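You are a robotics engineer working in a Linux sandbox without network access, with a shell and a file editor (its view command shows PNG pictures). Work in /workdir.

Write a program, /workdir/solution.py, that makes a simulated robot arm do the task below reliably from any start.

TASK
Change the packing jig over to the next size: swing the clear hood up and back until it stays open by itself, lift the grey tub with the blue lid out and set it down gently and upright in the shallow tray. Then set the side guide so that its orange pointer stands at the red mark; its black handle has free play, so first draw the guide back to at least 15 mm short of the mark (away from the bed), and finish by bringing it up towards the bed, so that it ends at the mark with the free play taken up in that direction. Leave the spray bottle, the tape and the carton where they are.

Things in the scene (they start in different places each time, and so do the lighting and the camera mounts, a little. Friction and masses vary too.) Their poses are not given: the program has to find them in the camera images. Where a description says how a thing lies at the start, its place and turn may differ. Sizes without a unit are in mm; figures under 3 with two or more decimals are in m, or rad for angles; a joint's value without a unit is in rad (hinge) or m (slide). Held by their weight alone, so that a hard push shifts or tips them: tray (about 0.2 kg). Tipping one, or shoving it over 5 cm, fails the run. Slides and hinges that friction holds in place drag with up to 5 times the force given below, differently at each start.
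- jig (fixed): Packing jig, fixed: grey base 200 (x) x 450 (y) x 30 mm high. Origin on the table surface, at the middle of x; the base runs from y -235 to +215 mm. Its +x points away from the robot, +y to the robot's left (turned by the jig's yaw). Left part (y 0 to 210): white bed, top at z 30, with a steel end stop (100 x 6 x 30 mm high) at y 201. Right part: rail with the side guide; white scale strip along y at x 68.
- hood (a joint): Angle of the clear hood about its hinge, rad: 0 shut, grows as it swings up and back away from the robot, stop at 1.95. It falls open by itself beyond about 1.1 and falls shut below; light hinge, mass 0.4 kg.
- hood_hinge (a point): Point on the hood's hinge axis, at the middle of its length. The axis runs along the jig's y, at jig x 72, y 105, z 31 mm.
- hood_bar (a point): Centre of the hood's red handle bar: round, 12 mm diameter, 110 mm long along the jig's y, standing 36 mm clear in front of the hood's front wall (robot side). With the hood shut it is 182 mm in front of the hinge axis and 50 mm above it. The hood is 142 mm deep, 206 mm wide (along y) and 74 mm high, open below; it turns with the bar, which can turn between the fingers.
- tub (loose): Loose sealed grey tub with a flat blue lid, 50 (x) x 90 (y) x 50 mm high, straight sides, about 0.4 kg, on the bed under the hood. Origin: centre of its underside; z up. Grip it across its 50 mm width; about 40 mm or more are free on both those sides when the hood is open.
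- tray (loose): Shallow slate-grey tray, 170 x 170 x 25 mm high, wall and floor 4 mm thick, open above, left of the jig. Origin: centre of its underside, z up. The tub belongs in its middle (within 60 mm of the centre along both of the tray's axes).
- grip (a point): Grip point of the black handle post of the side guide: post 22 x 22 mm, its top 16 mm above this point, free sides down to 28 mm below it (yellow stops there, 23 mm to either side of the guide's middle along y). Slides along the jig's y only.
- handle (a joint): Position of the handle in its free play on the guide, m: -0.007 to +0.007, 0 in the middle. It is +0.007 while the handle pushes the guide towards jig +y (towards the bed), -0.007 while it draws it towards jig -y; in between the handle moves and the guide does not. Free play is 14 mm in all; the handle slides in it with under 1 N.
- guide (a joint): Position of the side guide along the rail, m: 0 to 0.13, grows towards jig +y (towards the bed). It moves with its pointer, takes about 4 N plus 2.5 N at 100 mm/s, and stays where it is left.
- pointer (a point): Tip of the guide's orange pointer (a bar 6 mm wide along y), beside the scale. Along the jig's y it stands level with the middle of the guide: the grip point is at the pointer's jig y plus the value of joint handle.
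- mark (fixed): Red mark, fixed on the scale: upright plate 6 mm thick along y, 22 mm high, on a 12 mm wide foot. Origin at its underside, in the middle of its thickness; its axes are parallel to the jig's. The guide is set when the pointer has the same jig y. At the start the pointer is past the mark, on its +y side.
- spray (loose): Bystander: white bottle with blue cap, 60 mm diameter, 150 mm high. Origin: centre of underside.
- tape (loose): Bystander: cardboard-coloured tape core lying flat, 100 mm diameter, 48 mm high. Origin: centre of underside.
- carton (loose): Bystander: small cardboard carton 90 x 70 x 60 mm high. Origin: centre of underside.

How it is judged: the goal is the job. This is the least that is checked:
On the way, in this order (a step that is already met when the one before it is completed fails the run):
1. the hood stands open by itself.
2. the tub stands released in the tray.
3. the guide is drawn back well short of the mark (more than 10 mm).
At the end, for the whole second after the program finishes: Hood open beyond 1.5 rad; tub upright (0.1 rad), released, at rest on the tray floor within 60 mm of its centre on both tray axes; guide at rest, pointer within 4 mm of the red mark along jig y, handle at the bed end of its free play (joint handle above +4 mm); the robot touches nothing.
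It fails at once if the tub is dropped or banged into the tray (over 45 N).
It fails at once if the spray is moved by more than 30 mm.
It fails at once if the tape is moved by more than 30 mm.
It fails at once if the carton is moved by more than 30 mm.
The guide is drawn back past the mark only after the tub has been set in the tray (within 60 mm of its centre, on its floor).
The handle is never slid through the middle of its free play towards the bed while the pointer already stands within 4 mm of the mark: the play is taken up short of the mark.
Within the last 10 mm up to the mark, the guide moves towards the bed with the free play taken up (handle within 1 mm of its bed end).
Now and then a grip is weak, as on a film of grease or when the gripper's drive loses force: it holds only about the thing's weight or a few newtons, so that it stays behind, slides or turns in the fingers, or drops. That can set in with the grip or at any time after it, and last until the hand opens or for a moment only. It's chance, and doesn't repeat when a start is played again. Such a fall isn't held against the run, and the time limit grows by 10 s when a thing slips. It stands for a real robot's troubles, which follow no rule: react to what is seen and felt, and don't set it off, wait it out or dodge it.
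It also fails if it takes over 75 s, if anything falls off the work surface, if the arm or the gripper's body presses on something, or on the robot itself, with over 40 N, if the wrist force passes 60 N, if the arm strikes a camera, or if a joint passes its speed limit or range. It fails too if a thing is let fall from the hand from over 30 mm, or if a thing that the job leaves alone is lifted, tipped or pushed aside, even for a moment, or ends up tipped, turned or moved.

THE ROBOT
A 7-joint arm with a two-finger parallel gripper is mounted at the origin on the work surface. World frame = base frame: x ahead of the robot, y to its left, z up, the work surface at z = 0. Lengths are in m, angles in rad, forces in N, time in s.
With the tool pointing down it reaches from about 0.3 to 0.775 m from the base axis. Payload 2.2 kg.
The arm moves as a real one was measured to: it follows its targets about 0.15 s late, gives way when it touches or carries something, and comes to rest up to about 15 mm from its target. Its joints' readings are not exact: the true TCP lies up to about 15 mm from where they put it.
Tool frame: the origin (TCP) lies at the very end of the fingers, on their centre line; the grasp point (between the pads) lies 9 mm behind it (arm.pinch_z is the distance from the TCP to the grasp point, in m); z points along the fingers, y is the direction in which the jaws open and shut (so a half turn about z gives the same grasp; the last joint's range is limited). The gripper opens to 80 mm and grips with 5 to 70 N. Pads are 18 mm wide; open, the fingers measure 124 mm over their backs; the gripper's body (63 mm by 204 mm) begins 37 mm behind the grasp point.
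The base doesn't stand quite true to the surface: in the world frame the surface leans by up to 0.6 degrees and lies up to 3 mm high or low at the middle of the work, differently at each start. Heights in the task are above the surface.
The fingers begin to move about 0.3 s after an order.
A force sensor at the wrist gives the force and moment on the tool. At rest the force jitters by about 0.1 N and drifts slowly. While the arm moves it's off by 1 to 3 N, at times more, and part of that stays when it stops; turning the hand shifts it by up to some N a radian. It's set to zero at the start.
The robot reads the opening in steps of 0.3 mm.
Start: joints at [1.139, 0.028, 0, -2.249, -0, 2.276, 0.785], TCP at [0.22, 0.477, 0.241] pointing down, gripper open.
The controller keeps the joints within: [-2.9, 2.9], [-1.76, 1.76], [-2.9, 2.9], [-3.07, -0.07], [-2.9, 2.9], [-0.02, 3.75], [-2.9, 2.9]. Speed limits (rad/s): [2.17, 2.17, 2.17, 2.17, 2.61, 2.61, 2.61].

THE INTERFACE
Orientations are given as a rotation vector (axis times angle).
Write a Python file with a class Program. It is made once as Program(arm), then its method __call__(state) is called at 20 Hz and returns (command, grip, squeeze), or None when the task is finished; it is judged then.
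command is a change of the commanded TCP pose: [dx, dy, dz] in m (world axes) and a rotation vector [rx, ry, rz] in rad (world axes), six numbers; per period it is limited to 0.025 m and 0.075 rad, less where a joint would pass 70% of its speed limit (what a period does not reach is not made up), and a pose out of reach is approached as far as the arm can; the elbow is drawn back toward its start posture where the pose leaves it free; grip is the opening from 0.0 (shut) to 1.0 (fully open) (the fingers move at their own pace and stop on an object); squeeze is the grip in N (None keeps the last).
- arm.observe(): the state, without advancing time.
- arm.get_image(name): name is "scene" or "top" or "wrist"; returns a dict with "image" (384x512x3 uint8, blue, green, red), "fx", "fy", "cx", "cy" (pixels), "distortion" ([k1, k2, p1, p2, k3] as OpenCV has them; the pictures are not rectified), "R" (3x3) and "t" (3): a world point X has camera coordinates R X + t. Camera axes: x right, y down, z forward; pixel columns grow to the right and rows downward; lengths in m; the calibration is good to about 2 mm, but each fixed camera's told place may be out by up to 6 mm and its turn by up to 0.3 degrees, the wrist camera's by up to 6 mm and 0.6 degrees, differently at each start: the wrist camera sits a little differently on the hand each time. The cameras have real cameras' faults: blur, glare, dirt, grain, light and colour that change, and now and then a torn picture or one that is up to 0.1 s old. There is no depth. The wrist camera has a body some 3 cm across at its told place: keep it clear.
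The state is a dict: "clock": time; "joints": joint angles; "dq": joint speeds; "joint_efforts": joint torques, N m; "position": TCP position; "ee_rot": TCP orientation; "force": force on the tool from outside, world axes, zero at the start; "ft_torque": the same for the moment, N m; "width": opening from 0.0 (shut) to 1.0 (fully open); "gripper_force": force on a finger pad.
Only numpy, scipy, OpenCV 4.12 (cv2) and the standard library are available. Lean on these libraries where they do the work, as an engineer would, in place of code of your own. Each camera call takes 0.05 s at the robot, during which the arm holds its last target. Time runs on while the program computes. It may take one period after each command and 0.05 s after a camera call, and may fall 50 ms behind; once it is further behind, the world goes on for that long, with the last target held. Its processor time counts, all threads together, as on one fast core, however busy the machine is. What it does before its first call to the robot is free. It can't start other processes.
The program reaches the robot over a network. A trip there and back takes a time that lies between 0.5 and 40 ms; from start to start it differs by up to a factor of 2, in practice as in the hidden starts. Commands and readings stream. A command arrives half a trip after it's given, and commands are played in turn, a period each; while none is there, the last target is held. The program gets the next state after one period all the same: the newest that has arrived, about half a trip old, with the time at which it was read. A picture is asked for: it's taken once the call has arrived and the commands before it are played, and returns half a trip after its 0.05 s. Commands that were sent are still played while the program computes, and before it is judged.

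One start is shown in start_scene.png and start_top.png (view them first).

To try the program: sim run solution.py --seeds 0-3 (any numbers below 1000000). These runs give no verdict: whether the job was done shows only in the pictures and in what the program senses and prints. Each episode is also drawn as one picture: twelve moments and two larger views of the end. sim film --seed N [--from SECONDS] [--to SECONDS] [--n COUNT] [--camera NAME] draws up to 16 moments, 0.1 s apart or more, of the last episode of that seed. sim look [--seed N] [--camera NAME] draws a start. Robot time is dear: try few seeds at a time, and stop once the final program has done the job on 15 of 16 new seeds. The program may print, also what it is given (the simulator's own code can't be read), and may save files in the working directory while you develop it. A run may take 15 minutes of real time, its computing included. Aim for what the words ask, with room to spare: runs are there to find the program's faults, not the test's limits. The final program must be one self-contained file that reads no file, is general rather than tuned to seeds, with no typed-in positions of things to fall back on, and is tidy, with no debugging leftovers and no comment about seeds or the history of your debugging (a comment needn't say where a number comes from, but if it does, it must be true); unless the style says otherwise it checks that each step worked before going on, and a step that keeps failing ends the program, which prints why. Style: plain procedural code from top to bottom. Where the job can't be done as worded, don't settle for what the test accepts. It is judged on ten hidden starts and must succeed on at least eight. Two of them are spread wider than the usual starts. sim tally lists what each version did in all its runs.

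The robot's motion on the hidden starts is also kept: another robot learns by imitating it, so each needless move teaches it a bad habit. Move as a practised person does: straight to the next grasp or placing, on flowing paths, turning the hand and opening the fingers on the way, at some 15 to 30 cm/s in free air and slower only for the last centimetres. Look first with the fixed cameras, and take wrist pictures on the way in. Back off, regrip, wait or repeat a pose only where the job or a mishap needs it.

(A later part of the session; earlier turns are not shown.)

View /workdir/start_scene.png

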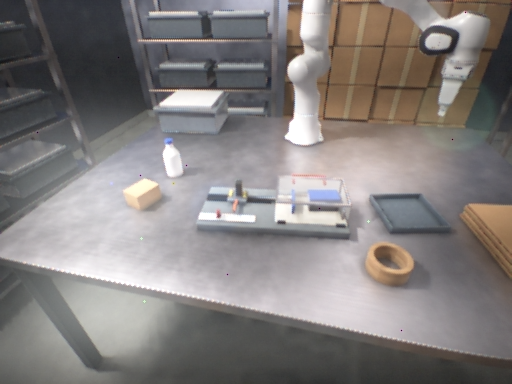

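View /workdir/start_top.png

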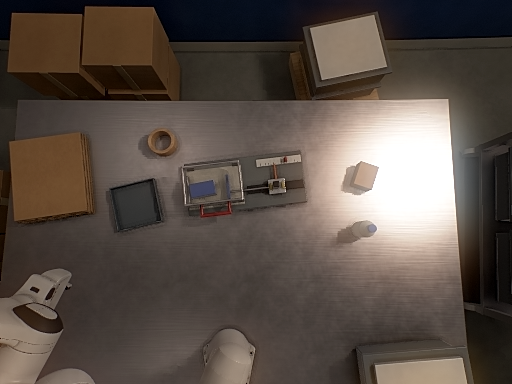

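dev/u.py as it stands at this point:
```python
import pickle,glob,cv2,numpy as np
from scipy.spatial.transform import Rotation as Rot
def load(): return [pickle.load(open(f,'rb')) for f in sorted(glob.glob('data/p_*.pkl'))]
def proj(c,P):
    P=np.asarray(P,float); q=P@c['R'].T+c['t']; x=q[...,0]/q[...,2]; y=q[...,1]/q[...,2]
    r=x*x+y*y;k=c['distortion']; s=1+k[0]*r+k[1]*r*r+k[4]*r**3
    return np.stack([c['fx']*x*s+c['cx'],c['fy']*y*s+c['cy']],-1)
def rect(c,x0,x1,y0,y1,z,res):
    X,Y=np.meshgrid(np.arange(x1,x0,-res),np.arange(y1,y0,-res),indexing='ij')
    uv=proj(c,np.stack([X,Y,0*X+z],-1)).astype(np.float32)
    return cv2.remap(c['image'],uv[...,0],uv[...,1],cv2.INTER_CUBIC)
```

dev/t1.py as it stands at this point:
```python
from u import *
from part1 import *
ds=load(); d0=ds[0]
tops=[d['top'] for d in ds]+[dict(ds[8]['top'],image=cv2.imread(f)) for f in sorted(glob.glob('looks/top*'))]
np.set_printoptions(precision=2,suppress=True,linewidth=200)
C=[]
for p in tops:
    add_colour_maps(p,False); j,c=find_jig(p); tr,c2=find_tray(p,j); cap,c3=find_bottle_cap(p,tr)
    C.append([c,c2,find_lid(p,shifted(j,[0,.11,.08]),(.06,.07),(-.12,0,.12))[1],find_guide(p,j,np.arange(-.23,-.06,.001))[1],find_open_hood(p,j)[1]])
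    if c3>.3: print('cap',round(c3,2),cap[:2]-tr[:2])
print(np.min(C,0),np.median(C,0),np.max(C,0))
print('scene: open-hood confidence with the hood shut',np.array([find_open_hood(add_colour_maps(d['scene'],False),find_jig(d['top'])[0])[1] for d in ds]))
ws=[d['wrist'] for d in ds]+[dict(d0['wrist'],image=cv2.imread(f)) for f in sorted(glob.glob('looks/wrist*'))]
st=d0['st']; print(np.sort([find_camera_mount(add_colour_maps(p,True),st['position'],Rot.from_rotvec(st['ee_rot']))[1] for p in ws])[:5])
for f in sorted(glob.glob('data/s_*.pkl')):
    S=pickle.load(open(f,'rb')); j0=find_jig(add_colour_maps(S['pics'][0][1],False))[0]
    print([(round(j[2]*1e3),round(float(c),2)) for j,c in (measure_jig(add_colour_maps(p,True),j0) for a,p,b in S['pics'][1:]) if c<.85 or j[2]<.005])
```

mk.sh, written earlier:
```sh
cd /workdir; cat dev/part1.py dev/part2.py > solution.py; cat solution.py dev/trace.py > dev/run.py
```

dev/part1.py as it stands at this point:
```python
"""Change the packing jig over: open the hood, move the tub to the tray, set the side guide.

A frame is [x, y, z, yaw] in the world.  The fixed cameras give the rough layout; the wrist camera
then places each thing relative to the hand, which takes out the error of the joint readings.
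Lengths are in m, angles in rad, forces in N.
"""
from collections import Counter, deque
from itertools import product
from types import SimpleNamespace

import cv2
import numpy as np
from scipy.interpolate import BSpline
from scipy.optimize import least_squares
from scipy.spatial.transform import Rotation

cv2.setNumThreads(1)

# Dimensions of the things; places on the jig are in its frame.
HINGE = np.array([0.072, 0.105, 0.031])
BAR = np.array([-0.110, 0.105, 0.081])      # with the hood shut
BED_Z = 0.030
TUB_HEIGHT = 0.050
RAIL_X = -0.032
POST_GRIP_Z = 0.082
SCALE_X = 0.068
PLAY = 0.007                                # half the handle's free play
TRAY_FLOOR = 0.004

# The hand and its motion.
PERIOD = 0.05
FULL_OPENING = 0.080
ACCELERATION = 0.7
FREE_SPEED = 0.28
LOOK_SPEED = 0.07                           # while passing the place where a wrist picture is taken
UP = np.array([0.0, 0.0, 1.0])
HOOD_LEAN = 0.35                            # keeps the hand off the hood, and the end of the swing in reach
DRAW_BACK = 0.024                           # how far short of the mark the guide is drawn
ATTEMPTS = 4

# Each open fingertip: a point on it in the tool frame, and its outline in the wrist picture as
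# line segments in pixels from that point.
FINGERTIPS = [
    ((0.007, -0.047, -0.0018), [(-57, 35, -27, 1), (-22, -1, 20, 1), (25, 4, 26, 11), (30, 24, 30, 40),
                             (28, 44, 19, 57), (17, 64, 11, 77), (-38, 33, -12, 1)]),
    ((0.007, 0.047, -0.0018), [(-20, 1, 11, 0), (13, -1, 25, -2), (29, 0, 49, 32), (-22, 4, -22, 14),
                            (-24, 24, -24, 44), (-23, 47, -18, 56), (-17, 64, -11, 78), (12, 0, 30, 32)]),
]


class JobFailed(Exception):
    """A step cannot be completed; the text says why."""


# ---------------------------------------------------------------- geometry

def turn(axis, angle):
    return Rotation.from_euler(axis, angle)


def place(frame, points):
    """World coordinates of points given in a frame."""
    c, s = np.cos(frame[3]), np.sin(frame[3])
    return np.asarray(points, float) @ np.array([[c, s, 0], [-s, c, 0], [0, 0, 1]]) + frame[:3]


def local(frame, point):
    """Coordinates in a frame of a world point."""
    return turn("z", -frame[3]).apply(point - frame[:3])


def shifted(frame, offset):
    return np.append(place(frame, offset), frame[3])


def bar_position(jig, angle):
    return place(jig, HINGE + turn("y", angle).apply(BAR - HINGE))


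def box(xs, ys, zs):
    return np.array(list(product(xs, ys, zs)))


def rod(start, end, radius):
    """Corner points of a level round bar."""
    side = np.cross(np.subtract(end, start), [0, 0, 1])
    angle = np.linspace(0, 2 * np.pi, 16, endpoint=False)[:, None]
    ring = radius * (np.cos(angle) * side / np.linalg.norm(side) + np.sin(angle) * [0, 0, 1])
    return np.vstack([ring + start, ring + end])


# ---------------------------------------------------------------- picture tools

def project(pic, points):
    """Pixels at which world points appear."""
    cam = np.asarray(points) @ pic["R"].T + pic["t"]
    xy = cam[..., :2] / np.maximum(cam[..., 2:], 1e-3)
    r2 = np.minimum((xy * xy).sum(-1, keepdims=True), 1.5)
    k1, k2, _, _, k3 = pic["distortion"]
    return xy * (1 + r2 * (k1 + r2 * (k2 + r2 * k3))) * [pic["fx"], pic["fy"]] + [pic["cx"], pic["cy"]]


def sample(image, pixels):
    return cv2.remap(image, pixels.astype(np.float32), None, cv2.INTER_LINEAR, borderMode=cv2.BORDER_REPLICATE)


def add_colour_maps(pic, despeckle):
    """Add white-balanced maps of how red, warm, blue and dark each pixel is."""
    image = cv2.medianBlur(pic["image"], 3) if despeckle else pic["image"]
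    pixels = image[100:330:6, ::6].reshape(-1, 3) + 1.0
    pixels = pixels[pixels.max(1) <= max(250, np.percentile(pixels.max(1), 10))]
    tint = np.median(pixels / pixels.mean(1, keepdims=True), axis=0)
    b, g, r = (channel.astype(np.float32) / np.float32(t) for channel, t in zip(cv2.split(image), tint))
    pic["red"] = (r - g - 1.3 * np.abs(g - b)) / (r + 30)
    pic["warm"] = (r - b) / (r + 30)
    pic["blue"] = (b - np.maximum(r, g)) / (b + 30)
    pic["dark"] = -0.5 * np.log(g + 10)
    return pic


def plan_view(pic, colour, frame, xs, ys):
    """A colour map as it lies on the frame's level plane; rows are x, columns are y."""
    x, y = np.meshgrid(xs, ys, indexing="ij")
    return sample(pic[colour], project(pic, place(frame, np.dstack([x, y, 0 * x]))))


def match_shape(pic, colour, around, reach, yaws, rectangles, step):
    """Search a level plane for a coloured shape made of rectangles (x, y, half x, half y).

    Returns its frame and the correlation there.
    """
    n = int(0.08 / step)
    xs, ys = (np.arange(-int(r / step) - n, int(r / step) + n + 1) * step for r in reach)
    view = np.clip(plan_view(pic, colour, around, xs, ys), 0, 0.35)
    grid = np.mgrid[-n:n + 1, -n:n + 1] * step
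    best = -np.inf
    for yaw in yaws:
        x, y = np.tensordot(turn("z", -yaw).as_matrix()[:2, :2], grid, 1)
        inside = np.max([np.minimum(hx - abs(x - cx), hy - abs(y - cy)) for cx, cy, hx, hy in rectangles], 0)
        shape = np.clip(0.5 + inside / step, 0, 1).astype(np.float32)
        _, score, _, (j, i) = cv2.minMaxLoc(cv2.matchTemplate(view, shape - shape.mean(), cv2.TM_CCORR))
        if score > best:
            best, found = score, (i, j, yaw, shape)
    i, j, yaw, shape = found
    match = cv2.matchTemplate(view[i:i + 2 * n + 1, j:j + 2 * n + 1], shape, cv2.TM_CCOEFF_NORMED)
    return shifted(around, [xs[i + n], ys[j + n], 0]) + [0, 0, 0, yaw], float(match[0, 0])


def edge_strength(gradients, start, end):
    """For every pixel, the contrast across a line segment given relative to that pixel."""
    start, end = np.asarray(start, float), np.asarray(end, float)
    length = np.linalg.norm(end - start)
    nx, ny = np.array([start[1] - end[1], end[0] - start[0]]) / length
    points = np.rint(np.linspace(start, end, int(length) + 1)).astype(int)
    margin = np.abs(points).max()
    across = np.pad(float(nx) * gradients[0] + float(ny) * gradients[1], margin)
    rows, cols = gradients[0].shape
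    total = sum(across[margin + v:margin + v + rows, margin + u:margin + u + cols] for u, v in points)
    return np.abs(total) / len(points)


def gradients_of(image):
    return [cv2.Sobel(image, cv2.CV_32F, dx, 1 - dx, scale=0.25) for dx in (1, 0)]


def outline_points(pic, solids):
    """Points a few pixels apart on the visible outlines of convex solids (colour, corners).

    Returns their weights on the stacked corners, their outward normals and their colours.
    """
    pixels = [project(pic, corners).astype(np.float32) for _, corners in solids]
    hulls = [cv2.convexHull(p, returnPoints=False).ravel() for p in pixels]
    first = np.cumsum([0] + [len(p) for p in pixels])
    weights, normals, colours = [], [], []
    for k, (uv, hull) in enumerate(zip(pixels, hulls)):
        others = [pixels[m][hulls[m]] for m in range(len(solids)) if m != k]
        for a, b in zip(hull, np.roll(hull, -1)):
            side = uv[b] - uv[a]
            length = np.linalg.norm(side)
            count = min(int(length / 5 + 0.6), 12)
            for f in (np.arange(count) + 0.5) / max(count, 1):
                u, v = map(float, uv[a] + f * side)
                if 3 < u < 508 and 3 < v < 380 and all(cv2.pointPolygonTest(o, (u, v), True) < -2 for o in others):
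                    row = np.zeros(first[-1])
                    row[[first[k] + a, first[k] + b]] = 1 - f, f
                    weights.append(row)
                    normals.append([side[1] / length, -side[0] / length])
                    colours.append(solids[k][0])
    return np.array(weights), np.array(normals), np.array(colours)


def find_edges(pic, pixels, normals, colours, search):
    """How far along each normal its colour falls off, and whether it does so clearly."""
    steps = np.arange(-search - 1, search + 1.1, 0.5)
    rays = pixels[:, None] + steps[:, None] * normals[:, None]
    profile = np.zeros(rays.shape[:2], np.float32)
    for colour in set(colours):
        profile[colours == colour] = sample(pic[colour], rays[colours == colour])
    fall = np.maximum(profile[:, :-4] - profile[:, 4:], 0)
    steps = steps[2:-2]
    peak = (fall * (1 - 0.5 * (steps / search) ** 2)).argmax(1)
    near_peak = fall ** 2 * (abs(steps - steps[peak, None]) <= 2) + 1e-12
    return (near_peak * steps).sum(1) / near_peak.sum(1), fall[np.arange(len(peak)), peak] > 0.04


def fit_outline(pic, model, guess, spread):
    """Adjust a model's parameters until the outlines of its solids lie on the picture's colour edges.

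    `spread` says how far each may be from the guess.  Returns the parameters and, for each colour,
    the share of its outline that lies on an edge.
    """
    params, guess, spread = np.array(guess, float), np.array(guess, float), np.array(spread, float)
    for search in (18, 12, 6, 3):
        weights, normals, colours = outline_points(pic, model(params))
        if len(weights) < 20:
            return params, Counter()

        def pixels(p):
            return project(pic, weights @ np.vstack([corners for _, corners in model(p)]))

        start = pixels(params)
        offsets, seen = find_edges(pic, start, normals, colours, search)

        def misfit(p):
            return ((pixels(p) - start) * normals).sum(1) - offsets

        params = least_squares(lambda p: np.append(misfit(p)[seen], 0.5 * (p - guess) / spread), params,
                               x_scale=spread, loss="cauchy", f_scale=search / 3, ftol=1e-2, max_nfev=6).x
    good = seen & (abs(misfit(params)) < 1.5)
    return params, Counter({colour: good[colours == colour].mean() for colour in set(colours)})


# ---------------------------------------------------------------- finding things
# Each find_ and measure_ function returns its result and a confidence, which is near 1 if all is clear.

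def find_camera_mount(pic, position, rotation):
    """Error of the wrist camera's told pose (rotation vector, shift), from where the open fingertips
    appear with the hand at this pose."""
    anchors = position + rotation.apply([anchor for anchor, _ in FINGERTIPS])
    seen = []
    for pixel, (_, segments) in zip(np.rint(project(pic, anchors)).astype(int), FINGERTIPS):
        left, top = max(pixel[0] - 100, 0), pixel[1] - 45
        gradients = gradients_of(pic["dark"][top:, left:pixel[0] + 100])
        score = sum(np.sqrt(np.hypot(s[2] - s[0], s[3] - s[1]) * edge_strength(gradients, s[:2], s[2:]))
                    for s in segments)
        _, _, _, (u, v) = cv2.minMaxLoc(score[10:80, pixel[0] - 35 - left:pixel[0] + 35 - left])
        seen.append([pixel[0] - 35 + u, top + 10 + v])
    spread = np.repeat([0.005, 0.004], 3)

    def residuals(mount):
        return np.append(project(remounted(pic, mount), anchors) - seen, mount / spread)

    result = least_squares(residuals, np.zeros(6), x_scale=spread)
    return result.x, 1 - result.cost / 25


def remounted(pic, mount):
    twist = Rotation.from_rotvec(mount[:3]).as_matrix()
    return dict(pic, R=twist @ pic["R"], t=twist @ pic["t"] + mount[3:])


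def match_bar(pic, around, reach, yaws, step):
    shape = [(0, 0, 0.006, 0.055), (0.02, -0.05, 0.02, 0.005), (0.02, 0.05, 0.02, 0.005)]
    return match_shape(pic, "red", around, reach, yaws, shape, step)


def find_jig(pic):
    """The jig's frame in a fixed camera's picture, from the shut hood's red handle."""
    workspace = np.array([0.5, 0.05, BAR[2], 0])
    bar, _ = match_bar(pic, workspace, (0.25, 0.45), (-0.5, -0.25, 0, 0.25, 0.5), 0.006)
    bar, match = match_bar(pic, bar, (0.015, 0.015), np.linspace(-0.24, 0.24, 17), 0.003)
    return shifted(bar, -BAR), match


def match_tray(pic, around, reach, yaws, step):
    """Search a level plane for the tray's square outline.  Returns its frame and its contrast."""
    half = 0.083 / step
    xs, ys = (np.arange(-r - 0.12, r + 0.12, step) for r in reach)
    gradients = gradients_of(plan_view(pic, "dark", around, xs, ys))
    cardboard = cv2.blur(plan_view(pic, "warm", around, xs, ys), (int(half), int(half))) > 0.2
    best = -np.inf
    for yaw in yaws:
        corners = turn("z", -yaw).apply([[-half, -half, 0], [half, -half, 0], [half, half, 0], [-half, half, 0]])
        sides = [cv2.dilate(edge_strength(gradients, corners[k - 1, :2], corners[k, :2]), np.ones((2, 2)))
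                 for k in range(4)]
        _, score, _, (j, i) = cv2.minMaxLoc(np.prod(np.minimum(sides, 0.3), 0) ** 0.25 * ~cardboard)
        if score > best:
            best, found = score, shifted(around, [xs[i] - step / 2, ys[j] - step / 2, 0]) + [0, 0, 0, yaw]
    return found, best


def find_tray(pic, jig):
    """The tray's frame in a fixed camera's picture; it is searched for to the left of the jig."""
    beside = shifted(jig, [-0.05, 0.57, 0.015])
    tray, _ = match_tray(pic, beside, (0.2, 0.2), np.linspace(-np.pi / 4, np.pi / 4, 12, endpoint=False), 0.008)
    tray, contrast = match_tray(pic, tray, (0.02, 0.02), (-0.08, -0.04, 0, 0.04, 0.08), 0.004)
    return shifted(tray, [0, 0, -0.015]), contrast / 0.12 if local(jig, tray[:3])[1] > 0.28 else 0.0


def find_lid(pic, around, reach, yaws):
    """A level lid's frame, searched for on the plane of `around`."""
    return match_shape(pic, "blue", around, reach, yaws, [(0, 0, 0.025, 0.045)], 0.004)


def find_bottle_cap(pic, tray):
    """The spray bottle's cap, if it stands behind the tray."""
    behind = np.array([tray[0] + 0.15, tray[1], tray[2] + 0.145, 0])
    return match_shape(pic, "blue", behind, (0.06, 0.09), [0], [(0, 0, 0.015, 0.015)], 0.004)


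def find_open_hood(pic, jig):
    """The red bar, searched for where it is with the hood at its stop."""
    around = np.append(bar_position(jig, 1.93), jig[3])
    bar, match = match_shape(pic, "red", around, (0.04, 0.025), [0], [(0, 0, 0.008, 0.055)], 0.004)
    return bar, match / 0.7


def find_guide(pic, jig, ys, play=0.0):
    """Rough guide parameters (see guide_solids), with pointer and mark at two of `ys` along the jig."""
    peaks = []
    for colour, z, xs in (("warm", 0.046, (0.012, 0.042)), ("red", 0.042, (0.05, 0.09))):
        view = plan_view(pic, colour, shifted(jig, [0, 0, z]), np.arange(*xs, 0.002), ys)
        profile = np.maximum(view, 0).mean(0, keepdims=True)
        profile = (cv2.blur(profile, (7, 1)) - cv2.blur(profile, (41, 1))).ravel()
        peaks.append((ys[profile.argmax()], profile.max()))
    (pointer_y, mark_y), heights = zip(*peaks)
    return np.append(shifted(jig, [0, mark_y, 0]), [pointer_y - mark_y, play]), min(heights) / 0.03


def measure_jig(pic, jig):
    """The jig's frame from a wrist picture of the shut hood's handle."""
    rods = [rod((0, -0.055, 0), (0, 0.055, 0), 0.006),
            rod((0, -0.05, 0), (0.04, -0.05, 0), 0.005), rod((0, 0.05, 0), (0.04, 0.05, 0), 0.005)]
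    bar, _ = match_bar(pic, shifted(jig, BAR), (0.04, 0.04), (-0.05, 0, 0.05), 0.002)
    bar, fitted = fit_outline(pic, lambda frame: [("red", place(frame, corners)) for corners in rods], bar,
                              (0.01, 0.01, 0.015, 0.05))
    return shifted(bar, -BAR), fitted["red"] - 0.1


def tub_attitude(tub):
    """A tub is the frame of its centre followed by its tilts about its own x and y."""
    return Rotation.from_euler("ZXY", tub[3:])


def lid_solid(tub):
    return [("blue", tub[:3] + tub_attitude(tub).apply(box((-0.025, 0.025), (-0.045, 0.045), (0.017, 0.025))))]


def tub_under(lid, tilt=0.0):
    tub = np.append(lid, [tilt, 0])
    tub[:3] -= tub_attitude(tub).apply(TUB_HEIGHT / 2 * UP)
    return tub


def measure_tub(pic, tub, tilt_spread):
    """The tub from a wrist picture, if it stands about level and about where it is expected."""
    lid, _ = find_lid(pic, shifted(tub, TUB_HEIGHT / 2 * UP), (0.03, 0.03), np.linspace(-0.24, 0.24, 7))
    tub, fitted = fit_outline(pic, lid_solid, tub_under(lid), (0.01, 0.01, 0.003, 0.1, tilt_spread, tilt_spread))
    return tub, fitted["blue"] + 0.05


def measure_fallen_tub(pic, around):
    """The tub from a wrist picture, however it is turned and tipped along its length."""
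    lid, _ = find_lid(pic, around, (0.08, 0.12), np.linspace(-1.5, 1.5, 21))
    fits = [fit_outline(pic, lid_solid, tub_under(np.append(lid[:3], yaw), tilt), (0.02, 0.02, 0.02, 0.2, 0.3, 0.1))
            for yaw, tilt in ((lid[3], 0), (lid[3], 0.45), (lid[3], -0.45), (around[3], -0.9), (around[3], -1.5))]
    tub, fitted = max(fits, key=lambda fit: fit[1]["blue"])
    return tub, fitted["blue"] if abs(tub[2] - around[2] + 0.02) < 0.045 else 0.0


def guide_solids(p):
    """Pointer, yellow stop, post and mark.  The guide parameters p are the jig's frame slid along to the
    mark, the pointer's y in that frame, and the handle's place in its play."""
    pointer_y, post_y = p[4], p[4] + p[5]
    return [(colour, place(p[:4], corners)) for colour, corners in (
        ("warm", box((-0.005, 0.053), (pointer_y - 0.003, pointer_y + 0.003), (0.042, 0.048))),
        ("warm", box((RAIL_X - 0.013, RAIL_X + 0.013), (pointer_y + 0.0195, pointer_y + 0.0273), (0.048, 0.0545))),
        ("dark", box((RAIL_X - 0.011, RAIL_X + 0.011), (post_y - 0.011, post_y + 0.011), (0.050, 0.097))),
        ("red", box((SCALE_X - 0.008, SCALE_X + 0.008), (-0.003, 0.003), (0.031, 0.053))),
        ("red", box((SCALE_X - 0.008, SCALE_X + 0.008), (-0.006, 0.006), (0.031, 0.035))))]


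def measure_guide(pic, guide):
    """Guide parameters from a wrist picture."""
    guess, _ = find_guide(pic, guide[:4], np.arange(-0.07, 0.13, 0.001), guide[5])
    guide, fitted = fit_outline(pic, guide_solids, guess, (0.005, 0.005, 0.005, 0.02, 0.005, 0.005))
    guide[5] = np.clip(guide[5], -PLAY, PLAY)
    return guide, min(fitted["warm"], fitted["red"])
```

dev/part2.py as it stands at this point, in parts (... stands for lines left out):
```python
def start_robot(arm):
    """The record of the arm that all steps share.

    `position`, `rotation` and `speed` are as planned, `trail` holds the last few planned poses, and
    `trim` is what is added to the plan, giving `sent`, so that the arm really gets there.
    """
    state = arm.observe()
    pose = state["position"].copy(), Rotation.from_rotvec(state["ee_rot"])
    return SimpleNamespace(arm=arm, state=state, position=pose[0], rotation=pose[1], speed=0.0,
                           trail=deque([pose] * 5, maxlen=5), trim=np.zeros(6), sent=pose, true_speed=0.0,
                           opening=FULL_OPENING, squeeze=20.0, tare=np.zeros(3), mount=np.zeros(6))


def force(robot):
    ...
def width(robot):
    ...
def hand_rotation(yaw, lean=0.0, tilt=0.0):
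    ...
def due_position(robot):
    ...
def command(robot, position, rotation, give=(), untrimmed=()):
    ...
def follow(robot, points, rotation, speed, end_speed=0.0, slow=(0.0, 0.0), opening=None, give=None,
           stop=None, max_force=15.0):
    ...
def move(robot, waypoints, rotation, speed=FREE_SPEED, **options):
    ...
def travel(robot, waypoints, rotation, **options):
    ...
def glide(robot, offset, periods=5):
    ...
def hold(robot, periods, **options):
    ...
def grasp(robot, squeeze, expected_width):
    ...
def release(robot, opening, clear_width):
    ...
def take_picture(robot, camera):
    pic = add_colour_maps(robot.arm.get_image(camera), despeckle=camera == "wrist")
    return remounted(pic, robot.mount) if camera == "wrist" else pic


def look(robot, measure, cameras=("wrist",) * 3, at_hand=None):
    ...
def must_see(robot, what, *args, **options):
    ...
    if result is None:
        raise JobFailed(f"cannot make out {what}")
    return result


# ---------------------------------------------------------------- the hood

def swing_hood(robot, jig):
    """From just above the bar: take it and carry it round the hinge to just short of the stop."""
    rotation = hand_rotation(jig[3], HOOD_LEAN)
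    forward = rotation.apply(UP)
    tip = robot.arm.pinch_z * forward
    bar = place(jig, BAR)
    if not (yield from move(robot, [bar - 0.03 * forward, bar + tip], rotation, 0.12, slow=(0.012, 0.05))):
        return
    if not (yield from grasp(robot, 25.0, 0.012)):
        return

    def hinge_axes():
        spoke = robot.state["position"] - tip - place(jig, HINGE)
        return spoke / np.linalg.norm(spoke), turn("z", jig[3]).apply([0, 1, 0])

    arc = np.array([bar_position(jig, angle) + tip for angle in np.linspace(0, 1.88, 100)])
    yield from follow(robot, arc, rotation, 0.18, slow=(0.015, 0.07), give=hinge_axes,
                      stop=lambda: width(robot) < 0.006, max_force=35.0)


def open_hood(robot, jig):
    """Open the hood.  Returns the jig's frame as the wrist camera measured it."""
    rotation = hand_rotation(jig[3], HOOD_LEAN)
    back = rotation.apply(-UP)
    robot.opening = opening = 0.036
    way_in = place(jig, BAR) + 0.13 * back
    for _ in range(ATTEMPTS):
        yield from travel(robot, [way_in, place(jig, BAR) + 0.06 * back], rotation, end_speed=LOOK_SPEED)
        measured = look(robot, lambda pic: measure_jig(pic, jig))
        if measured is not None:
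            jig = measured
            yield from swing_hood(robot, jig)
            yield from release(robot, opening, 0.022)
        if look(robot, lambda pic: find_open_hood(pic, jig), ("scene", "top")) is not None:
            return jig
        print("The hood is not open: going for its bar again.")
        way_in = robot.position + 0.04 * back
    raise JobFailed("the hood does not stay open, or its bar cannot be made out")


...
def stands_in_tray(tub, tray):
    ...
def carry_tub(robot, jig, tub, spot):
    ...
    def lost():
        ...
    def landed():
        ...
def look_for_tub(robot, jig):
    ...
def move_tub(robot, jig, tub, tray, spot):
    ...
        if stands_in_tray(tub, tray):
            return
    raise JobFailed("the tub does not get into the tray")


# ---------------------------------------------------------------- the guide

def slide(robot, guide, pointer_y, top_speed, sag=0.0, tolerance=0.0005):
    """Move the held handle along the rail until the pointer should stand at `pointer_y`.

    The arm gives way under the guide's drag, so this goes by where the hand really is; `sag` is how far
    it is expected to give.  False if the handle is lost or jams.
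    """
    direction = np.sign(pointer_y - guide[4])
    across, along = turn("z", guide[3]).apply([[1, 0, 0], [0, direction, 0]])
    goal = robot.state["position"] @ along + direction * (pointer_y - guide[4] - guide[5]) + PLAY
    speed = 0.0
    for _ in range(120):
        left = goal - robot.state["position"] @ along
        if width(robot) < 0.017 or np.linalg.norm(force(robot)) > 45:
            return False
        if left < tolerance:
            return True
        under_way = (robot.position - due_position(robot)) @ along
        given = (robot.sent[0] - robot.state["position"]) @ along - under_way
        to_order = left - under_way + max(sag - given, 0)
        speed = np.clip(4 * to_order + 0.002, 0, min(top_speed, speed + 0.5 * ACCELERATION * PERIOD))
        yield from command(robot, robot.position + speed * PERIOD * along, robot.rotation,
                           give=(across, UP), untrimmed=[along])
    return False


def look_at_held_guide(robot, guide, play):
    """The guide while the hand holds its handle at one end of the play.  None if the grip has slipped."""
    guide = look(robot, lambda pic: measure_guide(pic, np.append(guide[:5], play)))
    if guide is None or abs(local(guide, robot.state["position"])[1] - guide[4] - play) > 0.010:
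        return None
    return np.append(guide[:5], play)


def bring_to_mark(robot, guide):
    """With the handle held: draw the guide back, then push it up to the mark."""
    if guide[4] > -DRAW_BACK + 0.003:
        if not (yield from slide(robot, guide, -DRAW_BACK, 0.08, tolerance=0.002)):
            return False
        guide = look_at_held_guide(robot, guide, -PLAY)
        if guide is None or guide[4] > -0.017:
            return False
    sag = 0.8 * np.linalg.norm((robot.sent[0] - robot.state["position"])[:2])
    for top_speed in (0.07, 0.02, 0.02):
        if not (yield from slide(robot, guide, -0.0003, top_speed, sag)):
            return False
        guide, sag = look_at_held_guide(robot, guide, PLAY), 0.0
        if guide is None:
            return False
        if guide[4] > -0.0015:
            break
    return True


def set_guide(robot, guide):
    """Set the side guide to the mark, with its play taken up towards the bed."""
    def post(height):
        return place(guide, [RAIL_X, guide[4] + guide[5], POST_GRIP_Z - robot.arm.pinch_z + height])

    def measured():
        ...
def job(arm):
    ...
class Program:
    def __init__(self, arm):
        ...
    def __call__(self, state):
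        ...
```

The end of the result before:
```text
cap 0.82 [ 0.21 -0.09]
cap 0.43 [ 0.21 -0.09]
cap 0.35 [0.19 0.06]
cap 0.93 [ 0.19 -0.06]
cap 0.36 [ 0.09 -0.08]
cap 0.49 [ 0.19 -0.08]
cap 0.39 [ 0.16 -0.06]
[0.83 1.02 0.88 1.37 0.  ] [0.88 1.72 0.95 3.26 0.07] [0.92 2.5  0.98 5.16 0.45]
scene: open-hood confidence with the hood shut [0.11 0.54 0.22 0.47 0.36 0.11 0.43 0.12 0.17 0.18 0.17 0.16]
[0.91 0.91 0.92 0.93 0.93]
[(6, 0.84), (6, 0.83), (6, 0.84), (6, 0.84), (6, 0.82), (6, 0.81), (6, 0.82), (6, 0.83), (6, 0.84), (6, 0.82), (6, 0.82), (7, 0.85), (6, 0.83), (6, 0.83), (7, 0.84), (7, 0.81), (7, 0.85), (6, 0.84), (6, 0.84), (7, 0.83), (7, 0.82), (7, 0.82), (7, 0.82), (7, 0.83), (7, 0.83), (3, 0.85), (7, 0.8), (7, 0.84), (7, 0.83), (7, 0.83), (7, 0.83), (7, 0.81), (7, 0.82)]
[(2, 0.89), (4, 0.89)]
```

```bash
cd /workdir; cat > dev/t4.py <<'E'
from u import *
from part1 import *
def tear(im):
    g=cv2.cvtColor(im,cv2.COLOR_BGR2GRAY).astype(np.float32)
    d=np.percentile(abs(np.diff(cv2.blur(g,(3,1)),axis=0)),70,axis=1)+.3
    r=d[2:-2]/np.maximum(np.maximum(d[:-4],d[4:]),np.maximum(d[1:-3],d[3:-1]))
    return round(float(r.max()),2),int(r.argmax()+2)
ims=[]
for f in sorted(glob.glob('data/s_*.pkl')):
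    S=pickle.load(open(f,'rb')); j0=find_jig(add_colour_maps(S['pics'][0][1],False))[0]
    o=[]
    for a,p,b in S['pics'][1:]:
        j,c=measure_jig(add_colour_maps(p,True),j0); t=tear(p['image']); o.append((round(j[2]*1e3),)+t)
        if j[2]<.005: ims.append(cv2.resize(p['image'][:,100:420],None,fx=2,fy=2))
    print(o)
print([(c,tear(p['image'])) for t,c,p in pickle.load(open('data/r_1799215478969.pkl','rb'))['pics']])
cv2.imwrite('pics/m.png',np.hstack(ims))
E
python3 dev/t4.py
```

View /workdir/pics/m.png

```text
[(6, 1.43, 330), (6, 1.34, 98), (6, 1.44, 330), (6, 1.34, 248), (6, 1.58, 330), (6, 1.83, 330), (6, 1.34, 104), (6, 1.34, 80), (6, 1.34, 246), (6, 1.34, 253), (6, 1.38, 330), (6, 1.34, 217), (7, 1.47, 330), (6, 1.34, 248), (6, 1.34, 34), (6, 1.34, 225), (7, 1.54, 330), (7, 1.34, 330), (7, 1.47, 330), (6, 1.34, 62), (6, 1.34, 215), (7, 1.34, 77), (7, 1.54, 330), (7, 1.51, 330), (7, 1.51, 330), (7, 1.34, 57), (7, 1.34, 218), (7, 1.34, 216), (3, 2.03, 240), (7, 1.63, 330), (7, 1.51, 330), (7, 1.34, 89), (7, 1.51, 330), (7, 1.34, 234), (7, 1.58, 330), (7, 1.51, 330)]
[(6, 1.34, 67), (6, 1.34, 50), (6, 1.34, 367), (2, 1.77, 226), (6, 1.34, 112), (6, 1.34, 12), (6, 1.34, 57), (6, 1.34, 54), (6, 1.34, 89), (6, 1.36, 15), (6, 1.34, 6), (6, 1.34, 21), (6, 1.34, 122), (6, 1.41, 28), (6, 1.26, 187), (6, 1.34, 163), (6, 1.34, 59), (4, 1.34, 90), (6, 1.34, 74), (6, 1.26, 178), (6, 1.34, 87), (6, 1.34, 53), (6, 1.34, 59), (6, 1.34, 11), (6, 1.34, 3), (7, 1.34, 103), (6, 1.34, 149), (6, 1.34, 53), (6, 1.34, 109), (6, 1.34, 13), (7, 1.43, 39), (6, 1.34, 329), (6, 1.34, 153), (6, 1.34, 103), (6, 1.34, 153), (6, 1.34, 13)]
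[('wrist', (1.41, 327)), ('top', (1.78, 359)), ('wrist', (1.41, 348)), ('scene', (1.39, 335)), ('wrist', (3.31, 236)), ('wrist', (1.26, 102)), ('wrist', (1.56, 146)), ('wrist', (1.34, 25)), ('wrist', (2.14, 173)), ('wrist', (3.12, 212)), ('wrist', (2.43, 295)), ('wrist', (1.41, 368))]
```

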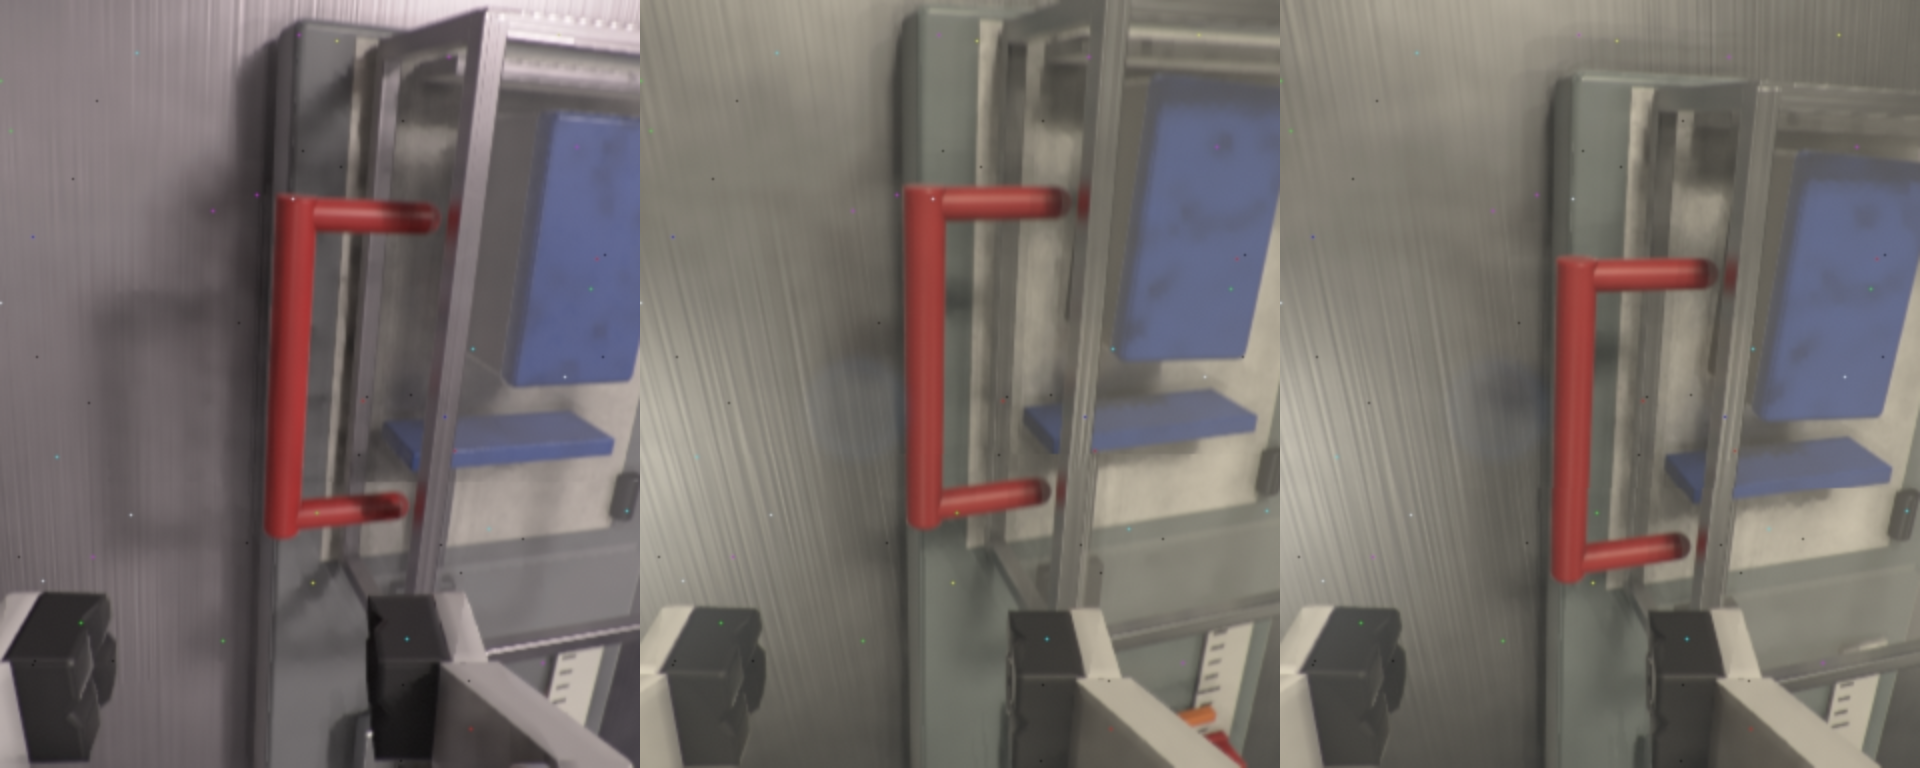

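```bash
cd /workdir; python3 - <<'E'
s=open('dev/part1.py').read()
old=s[s.index("    match = cv2.matchTemplate(view[i"):s.index("def edge_strength")]
s=s.replace(old,'''    patch = view[i:i + 2 * n + 1, j:j + 2 * n + 1]
    correlation = float(cv2.matchTemplate(patch, shape, cv2.TM_CCOEFF_NORMED)[0, 0])
    contrast = np.average(patch, weights=shape) - np.median(patch)
    frame = shifted(around, [xs[i + n], ys[j + n], 0]) + [0, 0, 0, yaw]
    return frame, correlation * min(contrast / 0.12, 1)


''').replace("Returns its frame and the correlation there.","Returns its frame and the correlation there, lowered if the colour is faint.")
open('dev/part1.py','w').write(s)
s=open('dev/part2.py').read()
s=s.replace('''    pic = add_colour_maps(robot.arm.get_image(camera), despeckle=camera == "wrist")
    return remounted(pic, robot.mount) if camera == "wrist" else pic
''','''    """A picture with its colour maps.  A wrist picture also tells where the hand was when it was taken."""
    pic = add_colour_maps(robot.arm.get_image(camera), despeckle=camera == "wrist")
    if camera != "wrist":
        return pic
    if robot.hand_in_camera is None:
        robot.hand_in_camera = pic["R"] @ robot.state["position"] + pic["t"]
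    pic["hand"] = pic["R"].T @ (robot.hand_in_camera - pic["t"])
    return remounted(pic, robot.mount)
''').replace("tare=np.zeros(3), mount=np.zeros(6))","tare=np.zeros(3),\n                           mount=np.zeros(6), hand_in_camera=None)")
s=s.replace('''def swing_hood(''','''def look_at_bar(robot, jig):
    """The jig's frame from two wrist pictures that agree, since a torn one misjudges the height."""
    previous = None
    for _ in range(4):
        measured = look(robot, lambda pic: measure_jig(pic, jig))
        if measured is None or (previous is not None and np.linalg.norm((measured - previous)[:3]) < 0.003):
            return measured
        previous = measured
    return previous


def swing_hood(''').replace('''        measured = look(robot, lambda pic: measure_jig(pic, jig))
        if measured is not None:''','''        measured = look_at_bar(robot, jig)
        if measured is not None:''').replace("+ 0.13 * back","+ 0.15 * back")
old=s[s.index("def look_at_held_guide"):s.index("    sag = 0.8")]
s=s.replace(old,'''def look_at_held_guide(robot, guide, play):
    """The guide while the hand holds its handle at one end of the play.  None if the grip has slipped."""
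    def measure(pic):
        measured, confidence = measure_guide(pic, np.append(guide[:5], play))
        return (measured, pic["hand"]), confidence

    seen = look(robot, measure)
    if seen is None:
        return None
    guide, hand_then = seen
    hand_y = local(guide, robot.state["position"])[1]
    guide[4:] = guide[4] + hand_y - local(guide, hand_then)[1], play
    return guide if abs(hand_y - guide[4] - play) < 0.010 else None


def bring_to_mark(robot, guide):
    """With the handle held: draw the guide back, then push it up to the mark."""
    for _ in range(2):
        if not (yield from slide(robot, guide, -DRAW_BACK, 0.08, tolerance=0.002)):
            return False
        guide = look_at_held_guide(robot, guide, -PLAY)
        if guide is None:
            return False
        if guide[4] < -0.018:
            break
    else:
        return False
''')
s=s.replace('''    direction = np.sign(pointer_y - guide[4])
''','''    direction = -1 if pointer_y == -DRAW_BACK else 1
''')
s=s.replace("def slide(robot, guide, pointer_y, top_speed,","def slide(robot, guide, direction, pointer_y, top_speed,").replace("    direction = -1 if pointer_y == -DRAW_BACK else 1\n","").replace("slide(robot, guide, -DRAW_BACK,","slide(robot, guide, -1, -DRAW_BACK,").replace("slide(robot, guide, -0.0003,","slide(robot, guide, +1, -0.0003,").replace('"""Move the held handle along the rail until','"""Move the held handle along the rail (+1 is towards the bed) until')
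open('dev/part2.py','w').write(s)
E
sh dev/mk.sh; python3 dev/t1.py | head -8 | cut -c1-200; sim run dev/run.py --seeds 1-3
```

```text
cap 0.82 [ 0.21 -0.09]
cap 0.43 [ 0.21 -0.09]
cap 0.93 [ 0.19 -0.06]
cap 0.44 [ 0.19 -0.08]
[0.83 1.02 0.88 1.37 0.  ] [0.88 1.72 0.95 3.26 0.  ] [0.92 2.5  0.98 5.16 0.01]
scene: open-hood confidence with the hood shut [0.   0.05 0.01 0.04 0.04 0.   0.07 0.   0.   0.01 0.   0.  ]
[0.91 0.91 0.92 0.93 0.93]
[(6, 0.84), (6, 0.83), (6, 0.84), (6, 0.84), (6, 0.82), (6, 0.81), (6, 0.82), (6, 0.83), (6, 0.84), (6, 0.82), (6, 0.82), (7, 0.85), (6, 0.83), (6, 0.83), (7, 0.84), (7, 0.81), (7, 0.85), (6, 0.84), (
seed 1: ran (23.13 s)
  peaks (forces smoothed over 0.04 s; joint_speed as a share of its limit): {'wrist_N': 13.37, 'joint_speed': 0.5}
  printed:
    2.22 measure_jig [624.7   1.    5.2 100.6] c=0.82 red=0.92
    2.31 measure_jig [624.7   1.4   5.7 101.1] c=0.78 red=0.88
    3.90 grasp True err [-0.5  0.3 -0.4] F [-4.2 -0.9  3.6] w 11.1
    6.80 find_open_hood [815.9 126.4 189.5 101.1] c=1.17 
    8.19 measure_tub [602.5 139.3  63.2 103.    0.    0.1] c=0.81 blue=0.76
    9.89 grasp True err [-1.4  0.5  1.6] F [-2.9 -0.7  4.3] w 49.3
    12.99 measure_tub [517.  393.8  36.6  91.5  -8.8   3.6] c=0.87 blue=0.82
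    15.79 measure_guide [ 646.1 -170.8    6.5  104.7   47.7    2.5] c=0.98 dark=0.73 red=1.00 warm=0.98
    17.33 grasp True err [-0.5  0.5  1.3] F [-1.8 -0.   3. ] w 21.3
    18.93 measure_guide [ 646.3 -167.5    7.4   98.4  -24.    -7. ] c=0.87 dark=0.37 red=0.87 warm=0.93
    20.52 measure_guide [ 646.1 -167.     7.5   99.    -1.3    3.5] c=0.94 dark=0.37 red=0.94 warm=0.97
    21.72 measure_guide [ 645.8 -168.8    7.4   99.5   -0.5    5.9] c=0.91 dark=0.48 red=0.91 warm=0.98
    Done: the pointer is -0.5 mm from the mark.
    data/r_1799215880111.pkl
seed 2: ran (24.18 s)
  peaks (forces smoothed over 0.04 s; joint_speed as a share of its limit): {'wrist_N': 14.35, 'joint_speed': 0.34}
  printed:
    2.42 measure_jig [ 569.2  -98.9    4.9 -126.4] c=0.90 red=1.00
    2.51 measure_jig [ 569.   -98.9    4.6 -127.7] c=0.89 red=0.99
    4.10 grasp True err [ 0.3  0.  -0.8] F [-4.3 -0.2  2.6] w 11.1
    6.95 find_open_hood [ 769.2   -6.7  188.4 -127.7] c=1.12 
    8.34 measure_tub [ 573.4   45.3   62.5 -181.6    0.1   -0. ] c=0.99 blue=0.94
    9.99 grasp True err [-1.2  0.1  1.8] F [-4.3 -0.4  5.2] w 49.6
    13.29 measure_tub [ 486.9  352.6   38.8 -139.2   -3.8  -28.2] c=0.87 blue=0.82
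    16.24 measure_guide [ 553.5 -256.3    7.4 -134.1   38.9   -5.4] c=0.80 dark=0.59 red=1.00 warm=0.80
    17.78 grasp True err [-0.1  0.9  0.7] F [-2.   0.3  3.8] w 21.3
    19.23 measure_guide [ 555.3 -256.3    6.7 -126.2  -15.    -7. ] c=0.93 dark=0.43 red=0.93 warm=0.99
    19.88 measure_guide [ 555.3 -256.3    6.6 -127.3  -23.2   -7. ] c=0.92 dark=0.46 red=0.92 warm=0.96
    21.57 measure_guide [ 555.  -255.6    6.7 -128.7   -1.6    5.5] c=0.94 dark=0.53 red=0.94 warm=0.99
    22.77 measure_guide [ 554.3 -256.4    6.6 -131.4   -1.3    7. ] c=0.96 dark=0.49 red=0.96 warm=0.98
    Done: the pointer is -1.3 mm from the mark.
    data/r_1799215879700.pkl
seed 3: ran (20.62 s)
  peaks (forces smoothed over 0.04 s; joint_speed as a share of its limit): {'wrist_N': 22.44, 'joint_speed': 0.7}
  printed:
    2.40 measure_jig [592.5 -81.3   2.5   3.2] c=0.81 red=0.91
    2.48 measure_jig [592.8 -81.    2.1   3.5] c=0.80 red=0.90
    4.11 grasp True err [-6.6  0.8 12.8] F [-8.4  0.1 12.8] w 8.0
    5.46 find_open_hood [771.3   0.6 185.9   3.5] c=0.00 
    5.46 find_open_hood [799.3   0.7 185.9   3.5] c=0.01 
    The hood is not open: going for its bar again.
    6.37 measure_jig [595.3 -80.2   3.   17. ] c=0.78 red=0.88
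    6.45 measure_jig [593.3 -81.6   3.3  -1.1] c=0.79 red=0.89
    8.03 grasp True err [-4.9  0.6  6.4] F [-7.9  0.1 10.5] w 11.1
    10.03 find_open_hood [776.2  27.2 187.1  -1.1] c=-0.00 
    10.03 find_open_hood [808.2  -0.8 187.1  -1.1] c=0.01 
    The hood is not open: going for its bar again.
    11.28 measure_jig [594.8 -81.7   3.8   6.1] c=0.79 red=0.89
    11.37 measure_jig [593.4 -82.3   3.7  -1.8] c=0.79 red=0.89
    12.94 grasp True err [-5.6  0.2  7. ] F [-6.9 -0.4  9.5] w 11.1
    14.69 find_open_hood [772.4  -1.7 187.5  -1.8] c=0.01 
    14.69 find_open_hood [800.4  -1.7 187.5  -1.8] c=0.01 
    The hood is not open: going for its bar again.
    15.80 measure_jig [594.9 -81.6   3.9   8.9] c=0.75 red=0.85
    15.88 measure_jig [593.1 -82.6   3.7  -3.3] c=0.79 red=0.89
    17.46 grasp True err [-5.2  0.   7.5] F [-8.  -0.5  9.5] w 11.1
    19.16 find_open_hood [768.2  -2.2 187.5  -3.3] c=0.01 
    19.16 find_open_hood [804.2  -2.3 187.5  -3.3] c=0.01 
    The hood is not open: going for its bar again.
    Stopped: the hood does not stay open, or its bar cannot be made out.
    data/r_1799215877246.pkl
seed 1 drawn, picture: /workdir/pics/film_31_1.png
seed 2 drawn, picture: /workdir/pics/film_31_2.png
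seed 3 drawn, picture: /workdir/pics/film_31_3.png
3 run
```

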